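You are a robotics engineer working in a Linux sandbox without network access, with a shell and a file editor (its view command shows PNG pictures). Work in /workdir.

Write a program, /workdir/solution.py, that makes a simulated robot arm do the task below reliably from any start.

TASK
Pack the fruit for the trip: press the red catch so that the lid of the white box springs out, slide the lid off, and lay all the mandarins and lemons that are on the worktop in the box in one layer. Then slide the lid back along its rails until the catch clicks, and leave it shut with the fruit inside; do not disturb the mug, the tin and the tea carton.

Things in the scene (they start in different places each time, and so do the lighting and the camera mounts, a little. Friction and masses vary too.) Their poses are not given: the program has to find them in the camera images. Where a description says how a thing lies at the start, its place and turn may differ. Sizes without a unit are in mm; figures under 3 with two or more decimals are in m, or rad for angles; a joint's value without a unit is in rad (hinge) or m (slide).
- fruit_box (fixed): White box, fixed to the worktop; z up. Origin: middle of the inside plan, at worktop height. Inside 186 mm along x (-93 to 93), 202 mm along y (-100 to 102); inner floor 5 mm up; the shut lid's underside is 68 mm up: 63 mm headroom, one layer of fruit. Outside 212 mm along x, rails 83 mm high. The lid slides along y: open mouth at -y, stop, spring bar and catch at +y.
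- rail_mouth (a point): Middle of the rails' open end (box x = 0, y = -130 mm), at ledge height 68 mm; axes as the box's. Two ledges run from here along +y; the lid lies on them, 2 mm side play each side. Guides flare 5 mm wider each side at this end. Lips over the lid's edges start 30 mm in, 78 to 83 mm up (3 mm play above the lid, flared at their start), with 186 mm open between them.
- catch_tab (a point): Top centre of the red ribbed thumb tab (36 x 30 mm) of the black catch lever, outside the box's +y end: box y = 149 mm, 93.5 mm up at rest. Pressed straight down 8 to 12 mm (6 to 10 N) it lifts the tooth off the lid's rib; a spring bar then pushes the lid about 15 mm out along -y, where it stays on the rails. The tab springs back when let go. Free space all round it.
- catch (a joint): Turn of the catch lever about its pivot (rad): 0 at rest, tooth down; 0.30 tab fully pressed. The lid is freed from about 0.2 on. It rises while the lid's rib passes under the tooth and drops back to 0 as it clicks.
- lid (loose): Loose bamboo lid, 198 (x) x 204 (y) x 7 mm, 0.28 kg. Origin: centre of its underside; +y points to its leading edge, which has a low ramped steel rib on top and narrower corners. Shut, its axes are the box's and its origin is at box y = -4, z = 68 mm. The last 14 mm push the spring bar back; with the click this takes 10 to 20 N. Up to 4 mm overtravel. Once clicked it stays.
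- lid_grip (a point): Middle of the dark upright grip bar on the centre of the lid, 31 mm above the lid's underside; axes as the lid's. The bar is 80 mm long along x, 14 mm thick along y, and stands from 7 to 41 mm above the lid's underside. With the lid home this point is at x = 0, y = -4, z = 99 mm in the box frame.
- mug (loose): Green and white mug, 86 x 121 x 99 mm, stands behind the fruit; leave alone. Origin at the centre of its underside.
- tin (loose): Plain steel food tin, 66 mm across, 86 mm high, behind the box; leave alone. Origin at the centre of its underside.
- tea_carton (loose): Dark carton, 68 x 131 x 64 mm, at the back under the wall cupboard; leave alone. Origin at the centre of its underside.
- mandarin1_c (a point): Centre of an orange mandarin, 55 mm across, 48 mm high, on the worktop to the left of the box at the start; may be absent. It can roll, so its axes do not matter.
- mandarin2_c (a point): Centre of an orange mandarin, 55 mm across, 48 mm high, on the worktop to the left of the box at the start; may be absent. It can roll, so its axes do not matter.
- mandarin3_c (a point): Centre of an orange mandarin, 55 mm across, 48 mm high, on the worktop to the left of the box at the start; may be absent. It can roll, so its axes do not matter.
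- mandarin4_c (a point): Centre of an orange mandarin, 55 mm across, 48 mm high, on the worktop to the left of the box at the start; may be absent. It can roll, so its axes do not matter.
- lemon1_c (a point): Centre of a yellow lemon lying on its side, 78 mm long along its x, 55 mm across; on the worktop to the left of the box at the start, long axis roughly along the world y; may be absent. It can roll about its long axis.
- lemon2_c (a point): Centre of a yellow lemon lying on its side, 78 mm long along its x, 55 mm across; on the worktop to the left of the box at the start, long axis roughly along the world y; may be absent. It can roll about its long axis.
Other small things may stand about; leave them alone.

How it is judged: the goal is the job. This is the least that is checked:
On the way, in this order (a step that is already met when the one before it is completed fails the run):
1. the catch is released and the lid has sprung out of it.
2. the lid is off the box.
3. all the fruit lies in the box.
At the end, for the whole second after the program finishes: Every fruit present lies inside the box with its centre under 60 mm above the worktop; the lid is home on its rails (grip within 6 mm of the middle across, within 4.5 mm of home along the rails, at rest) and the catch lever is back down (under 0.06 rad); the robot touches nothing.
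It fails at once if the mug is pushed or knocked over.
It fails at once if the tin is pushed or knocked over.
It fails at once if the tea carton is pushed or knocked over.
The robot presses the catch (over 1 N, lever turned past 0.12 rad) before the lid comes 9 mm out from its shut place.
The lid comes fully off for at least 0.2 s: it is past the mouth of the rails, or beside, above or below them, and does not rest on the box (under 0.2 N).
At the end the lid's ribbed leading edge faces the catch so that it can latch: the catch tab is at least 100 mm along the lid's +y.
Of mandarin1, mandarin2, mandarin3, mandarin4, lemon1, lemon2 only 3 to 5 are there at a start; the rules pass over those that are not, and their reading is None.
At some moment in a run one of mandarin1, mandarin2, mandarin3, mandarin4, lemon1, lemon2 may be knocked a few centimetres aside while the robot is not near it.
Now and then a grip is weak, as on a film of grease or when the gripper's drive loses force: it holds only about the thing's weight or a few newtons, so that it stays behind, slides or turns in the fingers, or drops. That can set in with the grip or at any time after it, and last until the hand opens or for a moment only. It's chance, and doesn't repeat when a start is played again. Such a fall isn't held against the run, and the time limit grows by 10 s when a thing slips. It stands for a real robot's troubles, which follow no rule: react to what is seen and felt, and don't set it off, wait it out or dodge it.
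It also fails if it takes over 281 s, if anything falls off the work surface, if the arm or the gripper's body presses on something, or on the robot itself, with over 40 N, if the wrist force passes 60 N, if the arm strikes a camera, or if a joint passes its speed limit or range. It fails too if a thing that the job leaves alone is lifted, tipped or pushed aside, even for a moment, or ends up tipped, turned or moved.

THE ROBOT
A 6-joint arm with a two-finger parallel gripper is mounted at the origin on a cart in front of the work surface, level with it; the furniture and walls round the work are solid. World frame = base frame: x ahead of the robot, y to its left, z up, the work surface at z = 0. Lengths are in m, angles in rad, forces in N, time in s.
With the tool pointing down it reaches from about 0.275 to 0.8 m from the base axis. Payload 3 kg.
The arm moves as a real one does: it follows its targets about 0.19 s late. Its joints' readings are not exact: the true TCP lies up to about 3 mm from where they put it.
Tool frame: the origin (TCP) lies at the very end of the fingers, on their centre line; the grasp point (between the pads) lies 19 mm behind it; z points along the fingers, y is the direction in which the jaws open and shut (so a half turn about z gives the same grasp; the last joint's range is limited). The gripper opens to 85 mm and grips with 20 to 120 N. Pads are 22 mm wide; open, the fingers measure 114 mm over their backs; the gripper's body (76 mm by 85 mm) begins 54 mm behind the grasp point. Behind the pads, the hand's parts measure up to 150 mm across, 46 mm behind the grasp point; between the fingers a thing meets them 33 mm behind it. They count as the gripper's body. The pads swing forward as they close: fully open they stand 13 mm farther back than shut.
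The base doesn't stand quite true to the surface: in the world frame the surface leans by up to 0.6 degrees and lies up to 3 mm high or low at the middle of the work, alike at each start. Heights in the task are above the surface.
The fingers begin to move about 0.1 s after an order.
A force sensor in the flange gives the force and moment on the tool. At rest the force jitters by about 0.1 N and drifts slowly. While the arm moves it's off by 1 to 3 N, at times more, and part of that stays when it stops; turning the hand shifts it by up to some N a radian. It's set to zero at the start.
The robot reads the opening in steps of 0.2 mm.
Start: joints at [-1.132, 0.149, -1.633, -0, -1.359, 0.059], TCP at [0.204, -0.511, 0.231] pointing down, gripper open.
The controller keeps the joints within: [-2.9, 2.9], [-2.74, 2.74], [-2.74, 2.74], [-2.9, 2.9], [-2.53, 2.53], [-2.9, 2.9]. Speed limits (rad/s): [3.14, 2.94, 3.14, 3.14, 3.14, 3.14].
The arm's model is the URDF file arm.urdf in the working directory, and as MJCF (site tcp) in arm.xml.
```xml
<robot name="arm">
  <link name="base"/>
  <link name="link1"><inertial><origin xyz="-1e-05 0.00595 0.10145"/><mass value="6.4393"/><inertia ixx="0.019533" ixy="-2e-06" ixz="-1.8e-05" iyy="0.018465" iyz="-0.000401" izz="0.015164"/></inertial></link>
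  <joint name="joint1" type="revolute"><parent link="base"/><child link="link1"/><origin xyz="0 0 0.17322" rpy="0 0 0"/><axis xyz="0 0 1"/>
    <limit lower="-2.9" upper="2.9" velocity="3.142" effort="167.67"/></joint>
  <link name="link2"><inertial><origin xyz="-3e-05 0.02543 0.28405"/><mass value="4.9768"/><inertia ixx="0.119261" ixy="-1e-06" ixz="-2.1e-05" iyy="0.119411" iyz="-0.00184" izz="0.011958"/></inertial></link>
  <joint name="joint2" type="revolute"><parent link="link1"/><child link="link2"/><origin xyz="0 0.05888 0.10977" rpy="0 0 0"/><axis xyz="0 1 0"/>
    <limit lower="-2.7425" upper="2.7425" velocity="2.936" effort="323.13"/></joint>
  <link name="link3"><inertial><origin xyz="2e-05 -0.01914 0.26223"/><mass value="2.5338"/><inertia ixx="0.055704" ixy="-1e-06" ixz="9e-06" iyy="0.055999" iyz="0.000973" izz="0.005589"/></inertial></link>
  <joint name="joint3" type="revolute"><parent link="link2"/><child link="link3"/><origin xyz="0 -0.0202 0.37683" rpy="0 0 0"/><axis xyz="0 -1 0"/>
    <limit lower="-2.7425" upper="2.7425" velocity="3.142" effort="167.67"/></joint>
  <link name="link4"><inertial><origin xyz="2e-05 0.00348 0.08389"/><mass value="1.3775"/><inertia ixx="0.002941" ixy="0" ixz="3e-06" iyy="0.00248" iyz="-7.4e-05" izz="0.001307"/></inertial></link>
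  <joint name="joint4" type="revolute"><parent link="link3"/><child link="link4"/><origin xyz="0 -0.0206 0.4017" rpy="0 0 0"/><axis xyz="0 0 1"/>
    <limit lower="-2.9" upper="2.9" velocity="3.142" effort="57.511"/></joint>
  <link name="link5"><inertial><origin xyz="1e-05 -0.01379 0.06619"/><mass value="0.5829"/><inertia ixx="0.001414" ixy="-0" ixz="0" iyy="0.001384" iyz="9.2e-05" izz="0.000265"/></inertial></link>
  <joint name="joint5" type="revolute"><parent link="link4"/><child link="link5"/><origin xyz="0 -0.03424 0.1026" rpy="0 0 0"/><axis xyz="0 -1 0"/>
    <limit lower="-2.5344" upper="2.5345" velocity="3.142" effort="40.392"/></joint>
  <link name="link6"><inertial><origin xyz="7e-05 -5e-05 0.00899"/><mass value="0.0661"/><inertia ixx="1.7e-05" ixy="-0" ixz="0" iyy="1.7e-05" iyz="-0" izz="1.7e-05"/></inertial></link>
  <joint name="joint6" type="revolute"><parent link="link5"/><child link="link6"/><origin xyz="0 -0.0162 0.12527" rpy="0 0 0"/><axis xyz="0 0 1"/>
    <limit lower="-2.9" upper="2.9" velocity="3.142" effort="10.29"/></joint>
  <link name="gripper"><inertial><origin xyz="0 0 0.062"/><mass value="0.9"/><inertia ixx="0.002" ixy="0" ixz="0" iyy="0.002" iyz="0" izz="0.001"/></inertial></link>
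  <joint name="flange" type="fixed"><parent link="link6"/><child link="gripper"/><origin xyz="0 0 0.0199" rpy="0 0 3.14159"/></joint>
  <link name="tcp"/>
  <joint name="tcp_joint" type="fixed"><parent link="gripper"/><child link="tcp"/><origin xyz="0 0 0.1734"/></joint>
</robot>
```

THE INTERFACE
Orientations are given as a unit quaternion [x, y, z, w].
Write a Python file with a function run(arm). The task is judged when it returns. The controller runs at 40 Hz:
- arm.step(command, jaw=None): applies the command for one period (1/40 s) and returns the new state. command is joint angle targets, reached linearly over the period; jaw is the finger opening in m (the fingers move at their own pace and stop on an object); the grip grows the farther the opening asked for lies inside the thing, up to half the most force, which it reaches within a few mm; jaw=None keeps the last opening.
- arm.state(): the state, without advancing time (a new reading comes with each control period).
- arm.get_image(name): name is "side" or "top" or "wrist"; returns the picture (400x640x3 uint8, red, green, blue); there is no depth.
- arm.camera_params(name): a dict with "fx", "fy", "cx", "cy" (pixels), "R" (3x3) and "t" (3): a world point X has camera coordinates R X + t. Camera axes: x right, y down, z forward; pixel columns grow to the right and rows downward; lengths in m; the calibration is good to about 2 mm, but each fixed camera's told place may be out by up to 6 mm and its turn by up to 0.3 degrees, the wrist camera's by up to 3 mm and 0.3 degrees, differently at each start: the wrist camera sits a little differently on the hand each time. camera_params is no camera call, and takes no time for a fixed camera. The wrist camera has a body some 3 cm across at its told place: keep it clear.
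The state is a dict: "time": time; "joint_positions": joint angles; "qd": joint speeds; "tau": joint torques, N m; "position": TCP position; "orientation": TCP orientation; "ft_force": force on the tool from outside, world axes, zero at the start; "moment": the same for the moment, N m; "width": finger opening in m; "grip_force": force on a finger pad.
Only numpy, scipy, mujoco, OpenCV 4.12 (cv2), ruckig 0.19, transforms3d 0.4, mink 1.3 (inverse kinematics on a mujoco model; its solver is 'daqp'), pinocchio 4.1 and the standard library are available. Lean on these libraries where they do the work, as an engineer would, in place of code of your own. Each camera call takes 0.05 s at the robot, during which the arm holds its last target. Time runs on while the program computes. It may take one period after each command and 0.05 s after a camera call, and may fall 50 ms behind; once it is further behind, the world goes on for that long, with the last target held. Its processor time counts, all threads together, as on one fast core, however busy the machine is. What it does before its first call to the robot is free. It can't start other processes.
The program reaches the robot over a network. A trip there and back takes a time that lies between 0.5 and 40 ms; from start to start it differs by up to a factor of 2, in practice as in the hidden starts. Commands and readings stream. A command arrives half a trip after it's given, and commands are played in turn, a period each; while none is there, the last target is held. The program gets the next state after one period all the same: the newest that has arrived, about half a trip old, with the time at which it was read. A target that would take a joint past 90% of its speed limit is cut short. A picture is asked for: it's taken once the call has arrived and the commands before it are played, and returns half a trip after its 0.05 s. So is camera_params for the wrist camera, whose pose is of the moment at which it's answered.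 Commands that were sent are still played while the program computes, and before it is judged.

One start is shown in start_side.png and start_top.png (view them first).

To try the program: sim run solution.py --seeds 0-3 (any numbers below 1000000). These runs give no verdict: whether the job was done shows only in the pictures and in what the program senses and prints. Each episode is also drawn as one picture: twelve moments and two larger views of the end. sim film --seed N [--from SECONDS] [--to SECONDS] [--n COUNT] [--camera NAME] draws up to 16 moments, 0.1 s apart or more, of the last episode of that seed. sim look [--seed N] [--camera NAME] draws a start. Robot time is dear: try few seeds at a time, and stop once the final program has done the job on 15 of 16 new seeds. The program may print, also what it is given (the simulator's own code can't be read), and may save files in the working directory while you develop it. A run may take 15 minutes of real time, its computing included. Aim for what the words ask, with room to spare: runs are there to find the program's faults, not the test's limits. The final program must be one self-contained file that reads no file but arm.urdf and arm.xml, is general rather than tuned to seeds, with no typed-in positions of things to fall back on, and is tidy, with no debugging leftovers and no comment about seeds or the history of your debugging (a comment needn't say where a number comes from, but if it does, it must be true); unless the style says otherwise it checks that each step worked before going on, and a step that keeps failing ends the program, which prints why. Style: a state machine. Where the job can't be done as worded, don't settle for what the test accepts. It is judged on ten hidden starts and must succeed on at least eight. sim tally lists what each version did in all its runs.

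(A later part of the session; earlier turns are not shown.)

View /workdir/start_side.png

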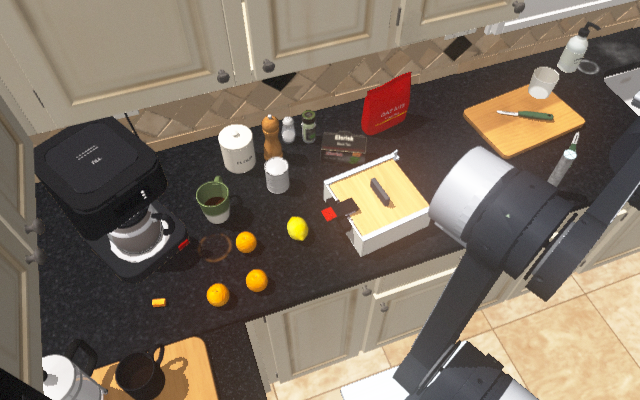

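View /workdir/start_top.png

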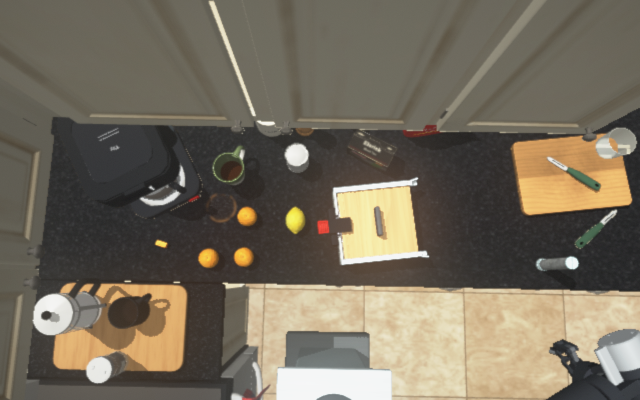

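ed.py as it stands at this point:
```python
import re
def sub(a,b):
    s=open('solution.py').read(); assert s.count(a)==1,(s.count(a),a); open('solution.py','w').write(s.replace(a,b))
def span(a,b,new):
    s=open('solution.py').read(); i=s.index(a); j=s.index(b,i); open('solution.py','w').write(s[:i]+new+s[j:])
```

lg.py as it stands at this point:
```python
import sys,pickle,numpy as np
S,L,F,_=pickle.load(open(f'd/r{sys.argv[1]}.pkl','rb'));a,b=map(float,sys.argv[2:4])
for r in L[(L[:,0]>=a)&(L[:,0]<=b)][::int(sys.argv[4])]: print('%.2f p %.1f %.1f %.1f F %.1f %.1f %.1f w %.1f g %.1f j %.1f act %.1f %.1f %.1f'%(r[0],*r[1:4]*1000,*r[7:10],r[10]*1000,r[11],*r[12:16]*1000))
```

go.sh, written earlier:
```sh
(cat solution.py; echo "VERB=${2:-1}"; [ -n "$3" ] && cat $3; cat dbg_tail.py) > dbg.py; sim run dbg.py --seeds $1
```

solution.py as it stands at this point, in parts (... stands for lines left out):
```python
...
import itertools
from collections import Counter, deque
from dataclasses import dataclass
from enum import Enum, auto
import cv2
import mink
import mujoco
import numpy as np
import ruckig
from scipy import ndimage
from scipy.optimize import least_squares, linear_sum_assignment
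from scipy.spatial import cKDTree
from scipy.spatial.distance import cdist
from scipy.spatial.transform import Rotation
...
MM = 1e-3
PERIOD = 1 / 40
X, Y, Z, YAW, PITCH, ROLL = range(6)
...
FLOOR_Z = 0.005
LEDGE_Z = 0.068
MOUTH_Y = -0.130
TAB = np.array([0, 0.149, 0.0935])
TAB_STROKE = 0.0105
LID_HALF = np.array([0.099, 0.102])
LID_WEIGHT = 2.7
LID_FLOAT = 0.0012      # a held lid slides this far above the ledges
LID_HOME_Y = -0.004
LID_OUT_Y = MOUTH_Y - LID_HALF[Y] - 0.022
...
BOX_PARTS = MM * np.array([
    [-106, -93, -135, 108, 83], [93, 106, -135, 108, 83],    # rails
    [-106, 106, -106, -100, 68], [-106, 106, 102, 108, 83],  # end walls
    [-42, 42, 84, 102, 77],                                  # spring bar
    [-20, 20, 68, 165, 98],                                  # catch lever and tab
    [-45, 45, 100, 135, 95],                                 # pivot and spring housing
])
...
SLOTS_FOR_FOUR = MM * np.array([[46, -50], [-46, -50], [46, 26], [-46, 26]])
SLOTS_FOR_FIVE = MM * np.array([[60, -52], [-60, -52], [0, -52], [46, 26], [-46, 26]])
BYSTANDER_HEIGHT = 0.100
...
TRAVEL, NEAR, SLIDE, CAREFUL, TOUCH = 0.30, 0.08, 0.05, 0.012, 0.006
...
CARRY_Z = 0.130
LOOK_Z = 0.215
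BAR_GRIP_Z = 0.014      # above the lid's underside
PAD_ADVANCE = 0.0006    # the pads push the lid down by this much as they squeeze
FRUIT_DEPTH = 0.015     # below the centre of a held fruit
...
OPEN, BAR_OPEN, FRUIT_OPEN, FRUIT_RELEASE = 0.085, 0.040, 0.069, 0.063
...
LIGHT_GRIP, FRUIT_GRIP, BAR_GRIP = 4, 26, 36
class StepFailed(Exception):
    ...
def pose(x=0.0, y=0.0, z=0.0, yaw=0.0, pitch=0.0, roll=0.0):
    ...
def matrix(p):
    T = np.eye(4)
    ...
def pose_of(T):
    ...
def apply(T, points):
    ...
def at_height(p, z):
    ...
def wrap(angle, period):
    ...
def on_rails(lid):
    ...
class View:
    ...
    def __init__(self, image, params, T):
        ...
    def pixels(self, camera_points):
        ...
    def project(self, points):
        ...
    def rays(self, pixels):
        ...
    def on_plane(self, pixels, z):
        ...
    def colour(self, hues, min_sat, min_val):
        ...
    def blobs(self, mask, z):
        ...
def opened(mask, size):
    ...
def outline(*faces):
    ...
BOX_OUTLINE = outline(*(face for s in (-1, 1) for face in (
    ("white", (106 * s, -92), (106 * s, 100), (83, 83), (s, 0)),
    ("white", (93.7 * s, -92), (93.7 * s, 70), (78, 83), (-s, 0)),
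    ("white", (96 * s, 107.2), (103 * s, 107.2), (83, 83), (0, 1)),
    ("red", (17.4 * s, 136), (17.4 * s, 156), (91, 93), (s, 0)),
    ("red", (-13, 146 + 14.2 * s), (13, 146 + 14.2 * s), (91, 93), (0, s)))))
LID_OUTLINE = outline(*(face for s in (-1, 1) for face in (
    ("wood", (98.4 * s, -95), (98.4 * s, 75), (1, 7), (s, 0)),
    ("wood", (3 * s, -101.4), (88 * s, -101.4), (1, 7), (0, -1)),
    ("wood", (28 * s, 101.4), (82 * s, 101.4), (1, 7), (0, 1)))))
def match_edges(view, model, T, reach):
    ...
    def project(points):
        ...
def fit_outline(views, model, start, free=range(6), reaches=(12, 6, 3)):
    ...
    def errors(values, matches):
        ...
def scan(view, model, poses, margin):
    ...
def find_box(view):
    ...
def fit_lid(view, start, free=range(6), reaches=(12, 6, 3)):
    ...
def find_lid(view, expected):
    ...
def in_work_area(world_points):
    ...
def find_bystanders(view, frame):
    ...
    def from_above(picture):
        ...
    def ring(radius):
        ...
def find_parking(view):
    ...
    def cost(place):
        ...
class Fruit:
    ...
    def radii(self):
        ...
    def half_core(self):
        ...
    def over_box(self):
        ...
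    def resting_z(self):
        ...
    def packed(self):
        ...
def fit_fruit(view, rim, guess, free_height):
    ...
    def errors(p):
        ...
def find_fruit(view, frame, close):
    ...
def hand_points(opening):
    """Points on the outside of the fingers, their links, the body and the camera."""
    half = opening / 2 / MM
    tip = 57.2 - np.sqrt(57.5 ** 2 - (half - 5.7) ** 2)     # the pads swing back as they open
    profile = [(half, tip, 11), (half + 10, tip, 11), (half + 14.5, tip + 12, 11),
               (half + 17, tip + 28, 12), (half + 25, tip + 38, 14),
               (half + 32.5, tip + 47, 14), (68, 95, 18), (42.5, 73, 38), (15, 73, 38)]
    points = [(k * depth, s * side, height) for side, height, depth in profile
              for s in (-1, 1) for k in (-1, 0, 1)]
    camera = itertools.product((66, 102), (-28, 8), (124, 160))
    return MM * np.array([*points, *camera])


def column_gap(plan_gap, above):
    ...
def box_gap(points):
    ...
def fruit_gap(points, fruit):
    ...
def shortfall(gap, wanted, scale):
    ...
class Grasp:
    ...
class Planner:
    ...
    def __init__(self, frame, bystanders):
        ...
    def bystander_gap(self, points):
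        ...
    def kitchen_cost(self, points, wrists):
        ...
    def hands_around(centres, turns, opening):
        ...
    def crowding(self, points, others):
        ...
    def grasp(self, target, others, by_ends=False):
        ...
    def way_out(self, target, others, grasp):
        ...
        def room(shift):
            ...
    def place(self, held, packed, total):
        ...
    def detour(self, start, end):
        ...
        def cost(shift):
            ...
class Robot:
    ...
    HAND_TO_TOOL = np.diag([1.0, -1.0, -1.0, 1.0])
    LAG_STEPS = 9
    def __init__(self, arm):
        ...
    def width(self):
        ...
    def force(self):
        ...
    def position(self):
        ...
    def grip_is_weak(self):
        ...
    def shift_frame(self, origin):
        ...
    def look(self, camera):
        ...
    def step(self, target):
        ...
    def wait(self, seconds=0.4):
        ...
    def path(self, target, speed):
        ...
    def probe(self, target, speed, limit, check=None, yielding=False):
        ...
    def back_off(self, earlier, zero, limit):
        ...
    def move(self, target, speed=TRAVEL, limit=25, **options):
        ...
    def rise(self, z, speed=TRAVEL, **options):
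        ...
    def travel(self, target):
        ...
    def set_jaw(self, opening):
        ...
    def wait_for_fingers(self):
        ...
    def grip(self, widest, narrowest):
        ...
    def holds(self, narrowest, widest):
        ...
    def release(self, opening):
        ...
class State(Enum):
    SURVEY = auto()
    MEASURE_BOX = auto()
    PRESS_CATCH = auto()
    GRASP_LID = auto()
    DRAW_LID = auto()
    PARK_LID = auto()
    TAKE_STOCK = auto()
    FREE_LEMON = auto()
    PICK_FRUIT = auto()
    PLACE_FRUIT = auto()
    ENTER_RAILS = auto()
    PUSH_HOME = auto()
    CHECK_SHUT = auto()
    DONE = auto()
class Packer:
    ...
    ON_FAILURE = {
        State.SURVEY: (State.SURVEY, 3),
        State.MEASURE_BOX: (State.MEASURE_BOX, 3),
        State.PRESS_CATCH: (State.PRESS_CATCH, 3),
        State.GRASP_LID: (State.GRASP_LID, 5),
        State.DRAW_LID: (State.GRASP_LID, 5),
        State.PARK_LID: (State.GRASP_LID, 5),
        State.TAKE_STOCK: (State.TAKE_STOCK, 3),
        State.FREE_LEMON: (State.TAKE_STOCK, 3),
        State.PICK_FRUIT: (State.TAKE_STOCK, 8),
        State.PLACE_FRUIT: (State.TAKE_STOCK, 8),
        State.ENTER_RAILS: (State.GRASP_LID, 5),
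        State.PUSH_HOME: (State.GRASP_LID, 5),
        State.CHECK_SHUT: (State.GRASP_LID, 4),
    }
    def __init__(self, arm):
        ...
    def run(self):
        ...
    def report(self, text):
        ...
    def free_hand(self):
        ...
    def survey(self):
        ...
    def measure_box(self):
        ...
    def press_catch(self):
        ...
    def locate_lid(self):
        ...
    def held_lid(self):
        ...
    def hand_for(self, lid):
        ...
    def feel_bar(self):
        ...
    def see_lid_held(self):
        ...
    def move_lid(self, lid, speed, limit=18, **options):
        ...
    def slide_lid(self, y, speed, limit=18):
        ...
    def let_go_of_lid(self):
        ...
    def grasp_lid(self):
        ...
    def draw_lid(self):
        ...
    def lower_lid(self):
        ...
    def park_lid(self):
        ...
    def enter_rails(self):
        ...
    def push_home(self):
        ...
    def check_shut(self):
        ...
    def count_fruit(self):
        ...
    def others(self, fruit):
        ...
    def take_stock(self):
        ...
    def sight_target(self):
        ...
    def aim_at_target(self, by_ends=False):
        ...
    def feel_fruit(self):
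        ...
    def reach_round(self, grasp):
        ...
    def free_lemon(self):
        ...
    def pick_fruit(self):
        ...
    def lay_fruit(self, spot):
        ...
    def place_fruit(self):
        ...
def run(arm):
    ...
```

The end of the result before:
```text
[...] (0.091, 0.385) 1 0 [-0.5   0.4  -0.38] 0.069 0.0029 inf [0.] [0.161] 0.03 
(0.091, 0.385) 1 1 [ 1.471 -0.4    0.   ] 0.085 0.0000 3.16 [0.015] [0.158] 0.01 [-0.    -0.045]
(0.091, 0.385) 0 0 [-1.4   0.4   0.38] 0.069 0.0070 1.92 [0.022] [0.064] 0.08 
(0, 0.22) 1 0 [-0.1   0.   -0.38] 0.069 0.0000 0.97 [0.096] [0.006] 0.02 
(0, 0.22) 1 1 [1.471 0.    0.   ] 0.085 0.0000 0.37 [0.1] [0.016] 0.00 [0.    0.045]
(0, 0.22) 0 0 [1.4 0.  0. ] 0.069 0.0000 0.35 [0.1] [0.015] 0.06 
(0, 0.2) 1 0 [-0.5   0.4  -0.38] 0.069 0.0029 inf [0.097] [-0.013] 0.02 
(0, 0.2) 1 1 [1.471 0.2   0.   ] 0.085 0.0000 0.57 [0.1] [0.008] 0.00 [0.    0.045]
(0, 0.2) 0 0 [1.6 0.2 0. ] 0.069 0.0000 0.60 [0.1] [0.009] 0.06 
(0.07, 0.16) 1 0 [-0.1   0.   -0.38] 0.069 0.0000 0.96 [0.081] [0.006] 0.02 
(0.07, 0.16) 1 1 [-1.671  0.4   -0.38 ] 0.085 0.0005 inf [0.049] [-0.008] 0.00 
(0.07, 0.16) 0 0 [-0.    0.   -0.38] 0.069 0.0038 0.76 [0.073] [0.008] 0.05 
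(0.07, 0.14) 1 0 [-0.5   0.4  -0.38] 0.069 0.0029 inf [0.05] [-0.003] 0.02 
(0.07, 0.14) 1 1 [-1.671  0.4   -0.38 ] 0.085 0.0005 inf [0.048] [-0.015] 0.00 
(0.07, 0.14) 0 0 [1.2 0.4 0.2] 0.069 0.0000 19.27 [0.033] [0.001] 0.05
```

```bash
cd /workdir; python3 - <<'E'
from ed import *
sub('''(half + 32.5, tip + 47, 14), (68, 95, 18), (42.5, 73, 38), (15, 73, 38)]''','''(half + 32.5, tip + 47, 14), (half / 2 + 50, 75, 16), (68, 95, 18),
               (42.5, 73, 38), (15, 73, 38)]''')
E
time bash go.sh 22-23 1
```

```text
seed 22: ran (138.41 s, 4.75 s of it while the program computed)
  peaks (forces smoothed over 0.04 s; joint_speed as a share of its limit): {'wrist_N': 21.61, 'joint_speed': 0.41}
  printed:
      0.0 SURVEY      F[0. 0. 0.] [ 0. -4. 68.  0.  0.  0.] g0
      0.0 MEASURE_BOX F[3.4 1.7 1.2] [ 531.1 -129.9    1.5    3.1    0.3    0.4][0.1 0.3 0.1 0.  0.1 0.1] n=4 shut -4.5
      9.6 PRESS_CATCH F[3.8 3.4 4.5] [  0.  -22.7  68.    0.    0.    0. ] g0
     18.9 GRASP_LID   F[1.4 4.2 5.2] [  0.  -22.6  69.2   0.   -0.    0. ] g20
     23.6 DRAW_LID    F[3.8 4.7 8.5] [   0.  -254.    69.6    0.    -0.     0. ] g65
     29.1 PARK_LID    F[1.9 1.2 8.1] [   0.7 -253.4    0.     0.2    0.     0. ] g0
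     35.7 TAKE_STOCK  F[1.  1.5 1.6] L(91 358 27 y-6) M(-58 392 24) M(-71 298 24) M(43 286 24)
     37.6 PICK_FRUIT  F[ 3.9  1.6 12.9] [ 43.  285.6 130.    0.   -0.    0. ] w48.8 g40
     47.4 PLACE_FRUIT F[2.1 1.7 9.4] [ 46.  -49.6  14.4   0.    0.  -13.8] zmin 15.9
     54.7 TAKE_STOCK  F[1.8 1.  1.6] M(45 -49 29) L(91 358 27 y-6) M(-58 392 24) M(-71 298 24)
     56.7 PICK_FRUIT  F[ 3.7  1.9 14.8] [-70.2 297.9 130.    0.   -0.    0. ] w51.9 g38
     66.0 PLACE_FRUIT F[ 1.3  2.8 11.3] [-46.  -49.6  14.4   0.    0.  -13.8] zmin 16.2
     73.3 TAKE_STOCK  F[0.9 1.6 1.2] M(46 -50 29) M(-46 -50 29) L(91 358 27 y-6) M(-58 392 24)
     75.4 PICK_FRUIT  F[ 2.7  3.1 14.8] [-56.5 390.6 130.    0.   -0.    0. ] w51.4 g40
     85.0 PLACE_FRUIT F[1.8 1.9 6.9] [ 51.4  27.4  14.1 -22.9  -5.7   0. ] zmin 13.6
     92.6 TAKE_STOCK  F[1.5 1.3 1.4] M(51 26 29) M(45 -50 29) M(-46 -50 29) L(91 358 27 y-6)
     94.7 PICK_FRUIT  F[ 4.9  4.5 11.7] [ 91.9 364.6 130.  -32.   11.5  21.8] w54.5 g37
    103.8 PLACE_FRUIT F[ 2.2  2.  10. ] [-46.   28.   19.4  22.9   0.    0. ] zmin 21.3
    111.0 TAKE_STOCK  F[1.3 1.4 1.2] M(45 -50 29) M(51 26 29) L(-36 20 32 y48) M(-46 -50 29)
    113.1 GRASP_LID   F[1.6 1.5 5.3] [   0.8 -253.5    1.2    0.2   -0.     0. ] g20
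    119.2 DRAW_LID    F[3.4 2.  5.8] [   0.8 -253.5    8.6    0.2   -0.     0. ] g54
    119.6 ENTER_RAILS F[1.3 1.9 4.8] [   0. -177.   69.    0.   -0.    0.] g54
    127.3 PUSH_HOME   F[ 3.1 21.6  4.1] [ 0. -1. 69.  0. -0.  0.] g0
    135.4 CHECK_SHUT  F[1.3 0.8 2.1] [ 0.  -4.5 68.   0.   0.   0. ] g0
    [137.0 s] done: 4 fruit packed and the lid latched
    tag 6416
seed 23: ran (159.09 s, 6.39 s of it while the program computed)
  peaks (forces smoothed over 0.04 s; joint_speed as a share of its limit): {'wrist_N': 22.41, 'joint_speed': 0.41}
  printed:
      0.0 SURVEY      F[0. 0. 0.] [ 0. -4. 68.  0.  0.  0.] g0
      0.0 MEASURE_BOX F[9.2 3.8 1.3] [ 539.2 -137.2    4.4   -9.3    0.6    0.3][ 0.4 -0.3 -0.2  0.3  0.  -0.1] n=5 shut -4.7
     10.2 PRESS_CATCH F[3.8 5.8 4.2] [  0. -23.  68.   0.   0.   0.] g0
     20.1 GRASP_LID   F[1.2 3.6 6. ] [  0.  -23.   69.2  -0.   -0.    0. ] g23
     24.8 DRAW_LID    F[ 2.8  7.7 25.1] [  -0.  -254.    69.3   -0.    -0.     0. ] g52
     30.3 PARK_LID    F[ 2.2  1.  11.4] [  20.7 -253.4    0.     0.2    0.     0. ] g0
     38.5 TAKE_STOCK  F[1.3 1.5 1.1] L(-67 197 28 y-0) L(-89 524 28 y33) M(-34 389 24) M(-129 283 24) M(-157 376 24)
     40.5 PICK_FRUIT  F[ 2.8  2.7 13.6] [-128.2  282.9  130.    -0.    -0.     0. ] w48.8 g39
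     50.3 PLACE_FRUIT F[1.6 1.8 7.6] [ 60.9 -49.6  14.7  -0.  -11.5 -13.8] zmin 17.4
     57.1 TAKE_STOCK  F[1.5 1.1 1.6] L(-67 197 27 y1) M(62 -51 29) L(-89 524 28 y33) M(-34 389 24) M(-157 376 24)
     59.2 PICK_FRUIT  F[ 2.9  2.9 12.9] [-155.9  376.1  130.    -0.    -0.     0. ] w52.1 g37
     69.0 PLACE_FRUIT F[2.5 2.2 8.3] [-60.9 -49.6  14.7   0.   11.5 -13.8] zmin 17.7
     76.3 TAKE_STOCK  F[1.  1.7 1.9] L(-67 197 28 y0) M(62 -50 29) M(-65 -50 29) L(-89 524 28 y33) M(-34 389 24)
     78.3 PICK_FRUIT  F[ 2.8  1.7 11.6] [-32.9 388.5 130.   -0.   -0.    0. ] w48.8 g38
     88.6 PLACE_FRUIT F[2.5 2.4 8.5] [  0.  -49.6  14.4   0.    0.  -13.8] zmin 16.0
     96.2 TAKE_STOCK  F[0.8 0.9 1.8] L(-67 197 28 y0) M(62 -50 29) M(-1 -49 29) M(-65 -50 29) L(-89 524 28 y33)
     98.3 PICK_FRUIT  F[ 5.8  1.9 15.4] [-64.3 196.7 130.    1.9 -11.5   0. ] w52.3 g38
    106.8 PLACE_FRUIT F[ 8.8  4.2 18.2] [-46.   26.   17.5  22.9   0.    0. ] zmin 22.5
    112.8 TAKE_STOCK  F[2.9 0.8 1.5] M(62 -51 29) L(-56 26 32 y18) M(-1 -50 29) M(-65 -50 29) L(-89 524 28 y33)
    114.9 PICK_FRUIT  F[ 6.4  4.  12.9] [-82.7 527.  130.   28.6 -22.9   0. ] w52.3 g38
    124.4 PLACE_FRUIT F[ 4.5  2.3 13.1] [ 46.   26.   17.5 -22.9   0.    0. ] zmin 22.4
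    131.6 TAKE_STOCK  F[2.2 2.  1.6] L(27 30 32 y-25) M(62 -51 29) M(-1 -49 29) L(-56 26 32 y18) M(-65 -50 29)
    133.7 GRASP_LID   F[1.1 1.5 5.1] [  20.8 -253.6    1.2    0.2   -0.     0. ] g19
    139.8 DRAW_LID    F[3.8 1.4 5.9] [  20.8 -253.6    8.6    0.2   -0.     0. ] g51
    140.2 ENTER_RAILS F[1.6 0.9 3.5] [  -0. -177.   69.   -0.   -0.    0.] g48
    147.9 PUSH_HOME   F[ 1.7 22.3  6.5] [-0.  -1.2 69.  -0.  -0.   0. ] g0
    156.1 CHECK_SHUT  F[1.  0.8 1.9] [ 0.  -4.8 68.   0.   0.   0. ] g0
    [157.7 s] done: 5 fruit packed and the lid latched
    tag 3973
seed 22 drawn, picture: /workdir/pics/film_9_22.png
seed 23 drawn, picture: /workdir/pics/film_9_23.png
2 run

real	4m52.047s
user	0m0.040s
sys	0m0.013s
```

View /workdir/pics/film_9_23.png

```bash
cd /workdir; python3 lg.py 3973 24.6 30.4 8; echo; python3 lg.py 3973 150.5 155.5 5; sim film --seed 23 --from 118 --to 124 --n 6 --camera side;  sim film --seed 22 --from 98 --to 103 --n 6 --camera wrist
```

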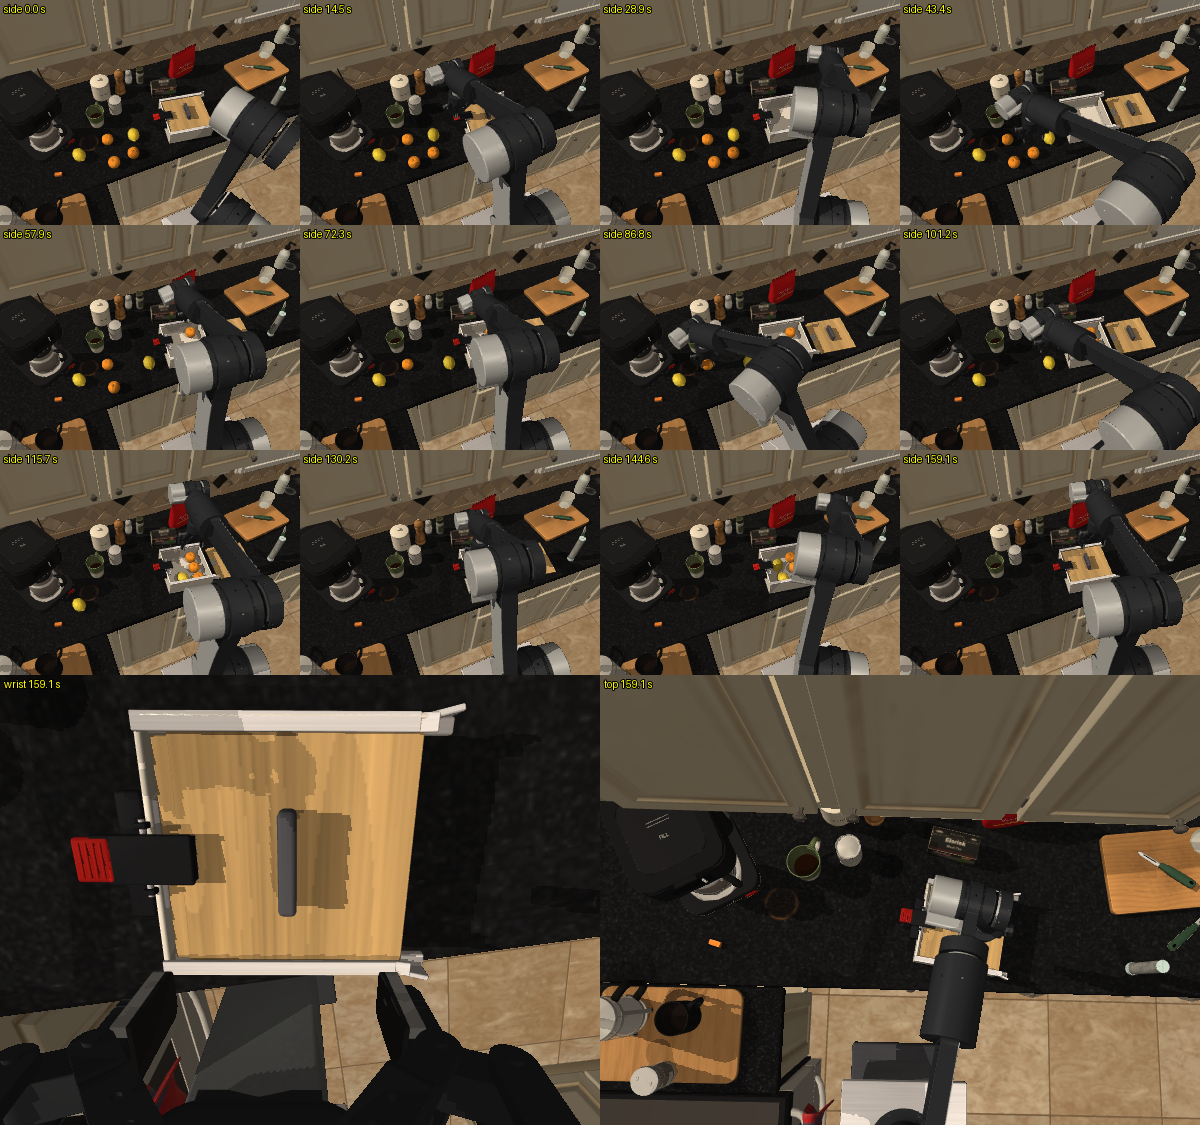

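```text
24.60 p 0.0 -23.0 82.0 F -5.1 -0.6 5.7 w 13.6 g 22.7 j 13.1 act 0.0 -23.0 82.1
24.80 p 0.0 -23.0 83.8 F -5.2 -0.5 5.8 w 13.6 g 22.7 j 13.1 act 0.0 -23.0 82.1
25.00 p 0.0 -24.2 83.9 F -6.2 -0.1 8.3 w 13.4 g 33.4 j 12.0 act 0.0 -23.0 82.1
25.20 p -0.0 -26.6 84.4 F -7.6 0.1 13.2 w 12.9 g 52.7 j 11.9 act 0.0 -23.0 82.1
25.40 p -0.0 -29.0 85.0 F -7.8 0.0 13.3 w 12.9 g 52.6 j 11.9 act 0.0 -23.0 82.1
25.60 p -0.0 -31.0 85.6 F -3.3 6.4 11.4 w 12.9 g 52.5 j 11.9 act 0.1 -23.3 82.1
25.80 p -0.0 -34.7 86.0 F -3.5 6.7 11.0 w 12.9 g 52.4 j 11.9 act -0.1 -24.6 82.1
26.00 p -0.0 -44.7 86.4 F -3.2 4.1 2.1 w 12.9 g 51.7 j 11.9 act -0.8 -29.3 82.1
26.20 p -0.0 -54.7 86.5 F -4.2 3.2 -3.3 w 12.9 g 51.3 j 11.9 act -1.4 -41.0 83.6
26.40 p -0.0 -64.7 86.5 F -3.7 3.7 -7.1 w 12.9 g 51.0 j 11.9 act -0.7 -53.7 85.1
26.60 p -0.0 -74.7 86.4 F -3.9 4.9 -12.8 w 12.9 g 50.7 j 11.9 act -0.9 -64.3 85.1
26.80 p -0.0 -84.7 86.0 F -3.7 5.7 -17.7 w 12.9 g 50.3 j 11.9 act -0.9 -74.2 85.1
27.00 p -0.0 -94.7 85.4 F -4.1 6.7 -19.4 w 12.9 g 50.2 j 11.9 act -0.5 -84.2 85.1
27.20 p -0.0 -104.7 84.8 F -4.0 6.1 -17.5 w 12.9 g 50.4 j 11.9 act -0.1 -94.3 85.1
27.40 p -0.0 -114.7 84.3 F -4.1 5.6 -14.1 w 12.9 g 50.9 j 11.9 act 0.4 -104.5 85.0
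27.60 p -0.0 -124.7 84.0 F -3.8 4.4 -9.8 w 12.9 g 51.5 j 11.9 act 0.6 -115.3 85.1
27.80 p -0.0 -134.7 83.9 F -3.6 3.5 -4.3 w 12.9 g 52.2 j 11.9 act 0.8 -125.5 85.0
28.00 p -0.0 -144.7 83.9 F -3.3 2.8 -3.6 w 12.9 g 52.4 j 11.9 act 0.6 -135.4 84.6
28.20 p -0.0 -154.7 83.9 F -3.4 3.4 -3.4 w 12.9 g 52.4 j 11.9 act 0.2 -145.1 84.1
28.40 p -0.0 -164.7 83.9 F -3.5 2.6 -3.7 w 12.9 g 52.4 j 11.9 act 0.1 -155.0 84.0
28.60 p -0.0 -174.7 83.9 F -3.8 3.2 -3.6 w 12.9 g 52.4 j 11.9 act 0.1 -164.9 83.9
28.80 p -0.0 -184.7 83.9 F -3.8 3.1 -3.6 w 12.9 g 52.4 j 11.9 act 0.1 -174.8 83.9
29.00 p -0.0 -194.7 83.9 F -3.8 3.3 -3.4 w 12.9 g 52.4 j 11.9 act -0.0 -185.2 83.9
29.20 p -0.0 -204.7 83.9 F -4.0 3.0 -3.3 w 12.9 g 52.4 j 11.9 act -0.0 -195.1 83.9
29.40 p -0.0 -214.7 83.9 F -4.2 3.0 -3.1 w 12.9 g 52.4 j 11.9 act -0.0 -205.1 83.9
29.60 p -0.0 -224.7 83.9 F -3.6 2.8 -3.5 w 12.9 g 52.4 j 11.9 act 0.0 -215.0 83.9
29.80 p -0.0 -234.7 83.9 F -3.9 3.3 -3.9 w 12.9 g 52.4 j 11.9 act 0.0 -225.0 83.9
30.00 p -0.0 -244.7 83.9 F -4.0 2.3 -3.3 w 12.9 g 52.4 j 11.9 act 0.1 -234.9 83.9
30.20 p -0.0 -253.5 83.9 F -4.2 3.0 -3.4 w 12.9 g 52.4 j 11.9 act 0.1 -244.9 83.9
30.40 p 0.8 -254.0 83.9 F -3.9 2.8 -3.2 w 12.9 g 52.4 j 11.9 act 0.0 -252.2 83.7

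150.50 p -0.0 -54.5 83.6 F -3.4 2.8 -3.2 w 13.1 g 48.0 j 11.9 act 0.0 -64.4 83.6
150.62 p -0.0 -48.3 83.6 F -3.3 2.9 -3.2 w 13.1 g 48.0 j 11.9 act 0.0 -57.8 83.6
150.75 p -0.0 -42.0 83.6 F -3.4 2.6 -3.3 w 13.1 g 48.0 j 11.9 act 0.0 -51.5 83.6
150.88 p -0.0 -35.8 83.6 F -3.3 2.9 -3.8 w 13.1 g 48.0 j 11.9 act 0.0 -45.3 83.6
151.00 p -0.0 -32.7 83.6 F -3.0 2.3 -3.8 w 13.1 g 48.0 j 11.9 act 0.0 -39.2 83.6
151.12 p -0.0 -32.4 83.6 F -3.3 2.4 -4.1 w 13.1 g 48.0 j 11.9 act 0.0 -34.8 83.6
151.25 p -0.0 -30.9 83.6 F -3.5 2.5 -3.8 w 13.1 g 48.0 j 11.9 act 0.1 -32.9 83.6
151.38 p -0.0 -29.4 83.6 F -3.4 2.4 -3.8 w 13.1 g 48.0 j 11.9 act 0.0 -31.7 83.6
151.50 p -0.0 -27.9 83.6 F -3.8 2.7 -3.9 w 13.1 g 48.0 j 11.9 act -0.0 -30.2 83.6
151.62 p -0.0 -26.4 83.6 F -3.4 2.5 -4.0 w 13.1 g 48.0 j 11.9 act -0.0 -28.7 83.6
151.75 p -0.0 -24.9 83.6 F -3.4 2.5 -3.7 w 13.1 g 48.0 j 11.9 act 0.0 -27.2 83.6
151.88 p -0.0 -23.4 83.6 F -3.1 2.2 -4.3 w 13.1 g 47.5 j 11.9 act -0.0 -25.7 83.6
152.00 p -0.0 -21.9 83.6 F -3.4 -0.1 -3.7 w 13.1 g 47.5 j 11.9 act 0.0 -24.5 83.7
152.12 p -0.0 -20.4 83.6 F -3.7 -0.8 -3.2 w 13.1 g 47.5 j 11.9 act 0.0 -23.0 83.7
152.25 p -0.0 -18.9 83.6 F -3.5 -0.1 -3.2 w 13.1 g 47.6 j 11.9 act 0.0 -21.4 83.7
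152.38 p -0.0 -17.4 83.6 F -3.6 -0.4 -3.1 w 13.1 g 47.6 j 11.9 act 0.0 -19.9 83.7
152.50 p -0.0 -15.9 83.6 F -3.8 -6.9 -1.7 w 13.1 g 47.8 j 11.9 act 0.0 -18.5 83.7
152.62 p -0.0 -14.4 83.6 F -4.2 -7.3 -2.3 w 13.1 g 47.7 j 11.9 act -0.0 -17.7 83.8
152.75 p -0.0 -12.9 83.6 F -4.0 -6.2 -2.1 w 13.1 g 47.6 j 11.9 act -0.0 -16.3 83.8
152.88 p -0.0 -11.4 83.6 F -3.8 -6.5 -2.0 w 13.1 g 47.7 j 11.9 act -0.1 -14.8 83.8
153.00 p -0.0 -9.9 83.6 F -4.0 -6.9 -1.7 w 13.1 g 47.7 j 11.9 act -0.1 -13.3 83.8
153.12 p -0.0 -9.6 83.6 F -3.7 -7.1 -2.0 w 13.1 g 47.7 j 11.9 act -0.1 -11.9 83.8
153.25 p -0.0 -8.8 83.6 F -4.1 -7.4 -1.8 w 13.1 g 47.7 j 11.9 act -0.1 -11.1 83.8
153.38 p -0.0 -8.1 83.6 F -3.9 -7.7 -1.8 w 13.1 g 47.7 j 11.9 act -0.1 -10.4 83.8
153.50 p -0.0 -7.3 83.6 F -3.8 -8.0 -1.8 w 13.1 g 47.7 j 11.9 act -0.2 -9.7 83.8
153.62 p -0.0 -6.6 83.6 F -4.0 -7.2 -1.6 w 13.1 g 47.7 j 11.9 act -0.2 -9.0 83.8
153.75 p -0.0 -5.8 83.6 F -3.8 -7.7 -1.4 w 13.1 g 47.7 j 11.9 act -0.2 -8.2 83.8
153.88 p -0.0 -5.1 83.6 F -3.5 -8.1 -1.9 w 13.1 g 47.7 j 11.9 act -0.2 -7.5 83.9
154.00 p -0.0 -4.3 83.6 F -3.4 -7.9 -1.6 w 13.1 g 47.7 j 11.9 act -0.2 -6.8 83.9
154.12 p -0.0 -3.6 83.6 F -3.6 -7.7 -1.8 w 13.1 g 47.7 j 11.9 act -0.2 -6.0 83.9
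154.25 p -0.0 -2.8 83.6 F -3.9 1.0 -3.4 w 13.1 g 47.4 j 11.9 act -0.2 -5.2 83.9
154.38 p -0.0 -2.1 83.6 F -4.0 -10.7 0.0 w 13.1 g 48.0 j 11.9 act -0.2 -4.5 83.8
154.50 p -0.0 -1.3 83.6 F -3.9 -10.4 -0.2 w 13.1 g 47.9 j 11.9 act -0.2 -4.5 83.8
154.62 p -0.0 -1.2 83.6 F -5.3 -17.9 2.3 w 13.1 g 48.3 j 11.9 act -0.2 -4.3 83.8
154.75 p -0.0 -1.2 83.6 F -5.5 -19.1 2.5 w 13.1 g 48.4 j 11.9 act -0.2 -4.3 83.8
154.88 p -0.0 -1.2 83.6 F -5.5 -19.2 2.8 w 13.1 g 48.4 j 11.9 act -0.2 -4.3 83.8
155.00 p -0.0 -1.2 83.6 F -5.7 -19.3 2.7 w 13.1 g 48.4 j 40.0 act -0.2 -4.3 83.8
155.12 p -0.0 -1.2 83.6 F -3.2 3.4 -1.1 w 17.7 g 0.0 j 40.0 act -0.2 -3.5 83.7
155.25 p -0.0 -1.2 83.6 F -3.4 2.5 -0.2 w 36.3 g 0.0 j 40.0 act 0.4 -1.3 83.8
155.38 p -0.0 -1.2 83.6 F -3.6 2.4 -0.3 w 39.9 g 0.0 j 40.0 act 0.5 -0.7 83.8
155.50 p -0.0 -1.2 84.0 F -3.6 2.3 -0.9 w 39.9 g 0.0 j 40.0 act 0.0 -0.6 83.8
picture: /workdir/pics/part_0_23.png
picture: /workdir/pics/part_1_22.png
```

View /workdir/pics/part_0_23.png

View /workdir/pics/part_1_22.png

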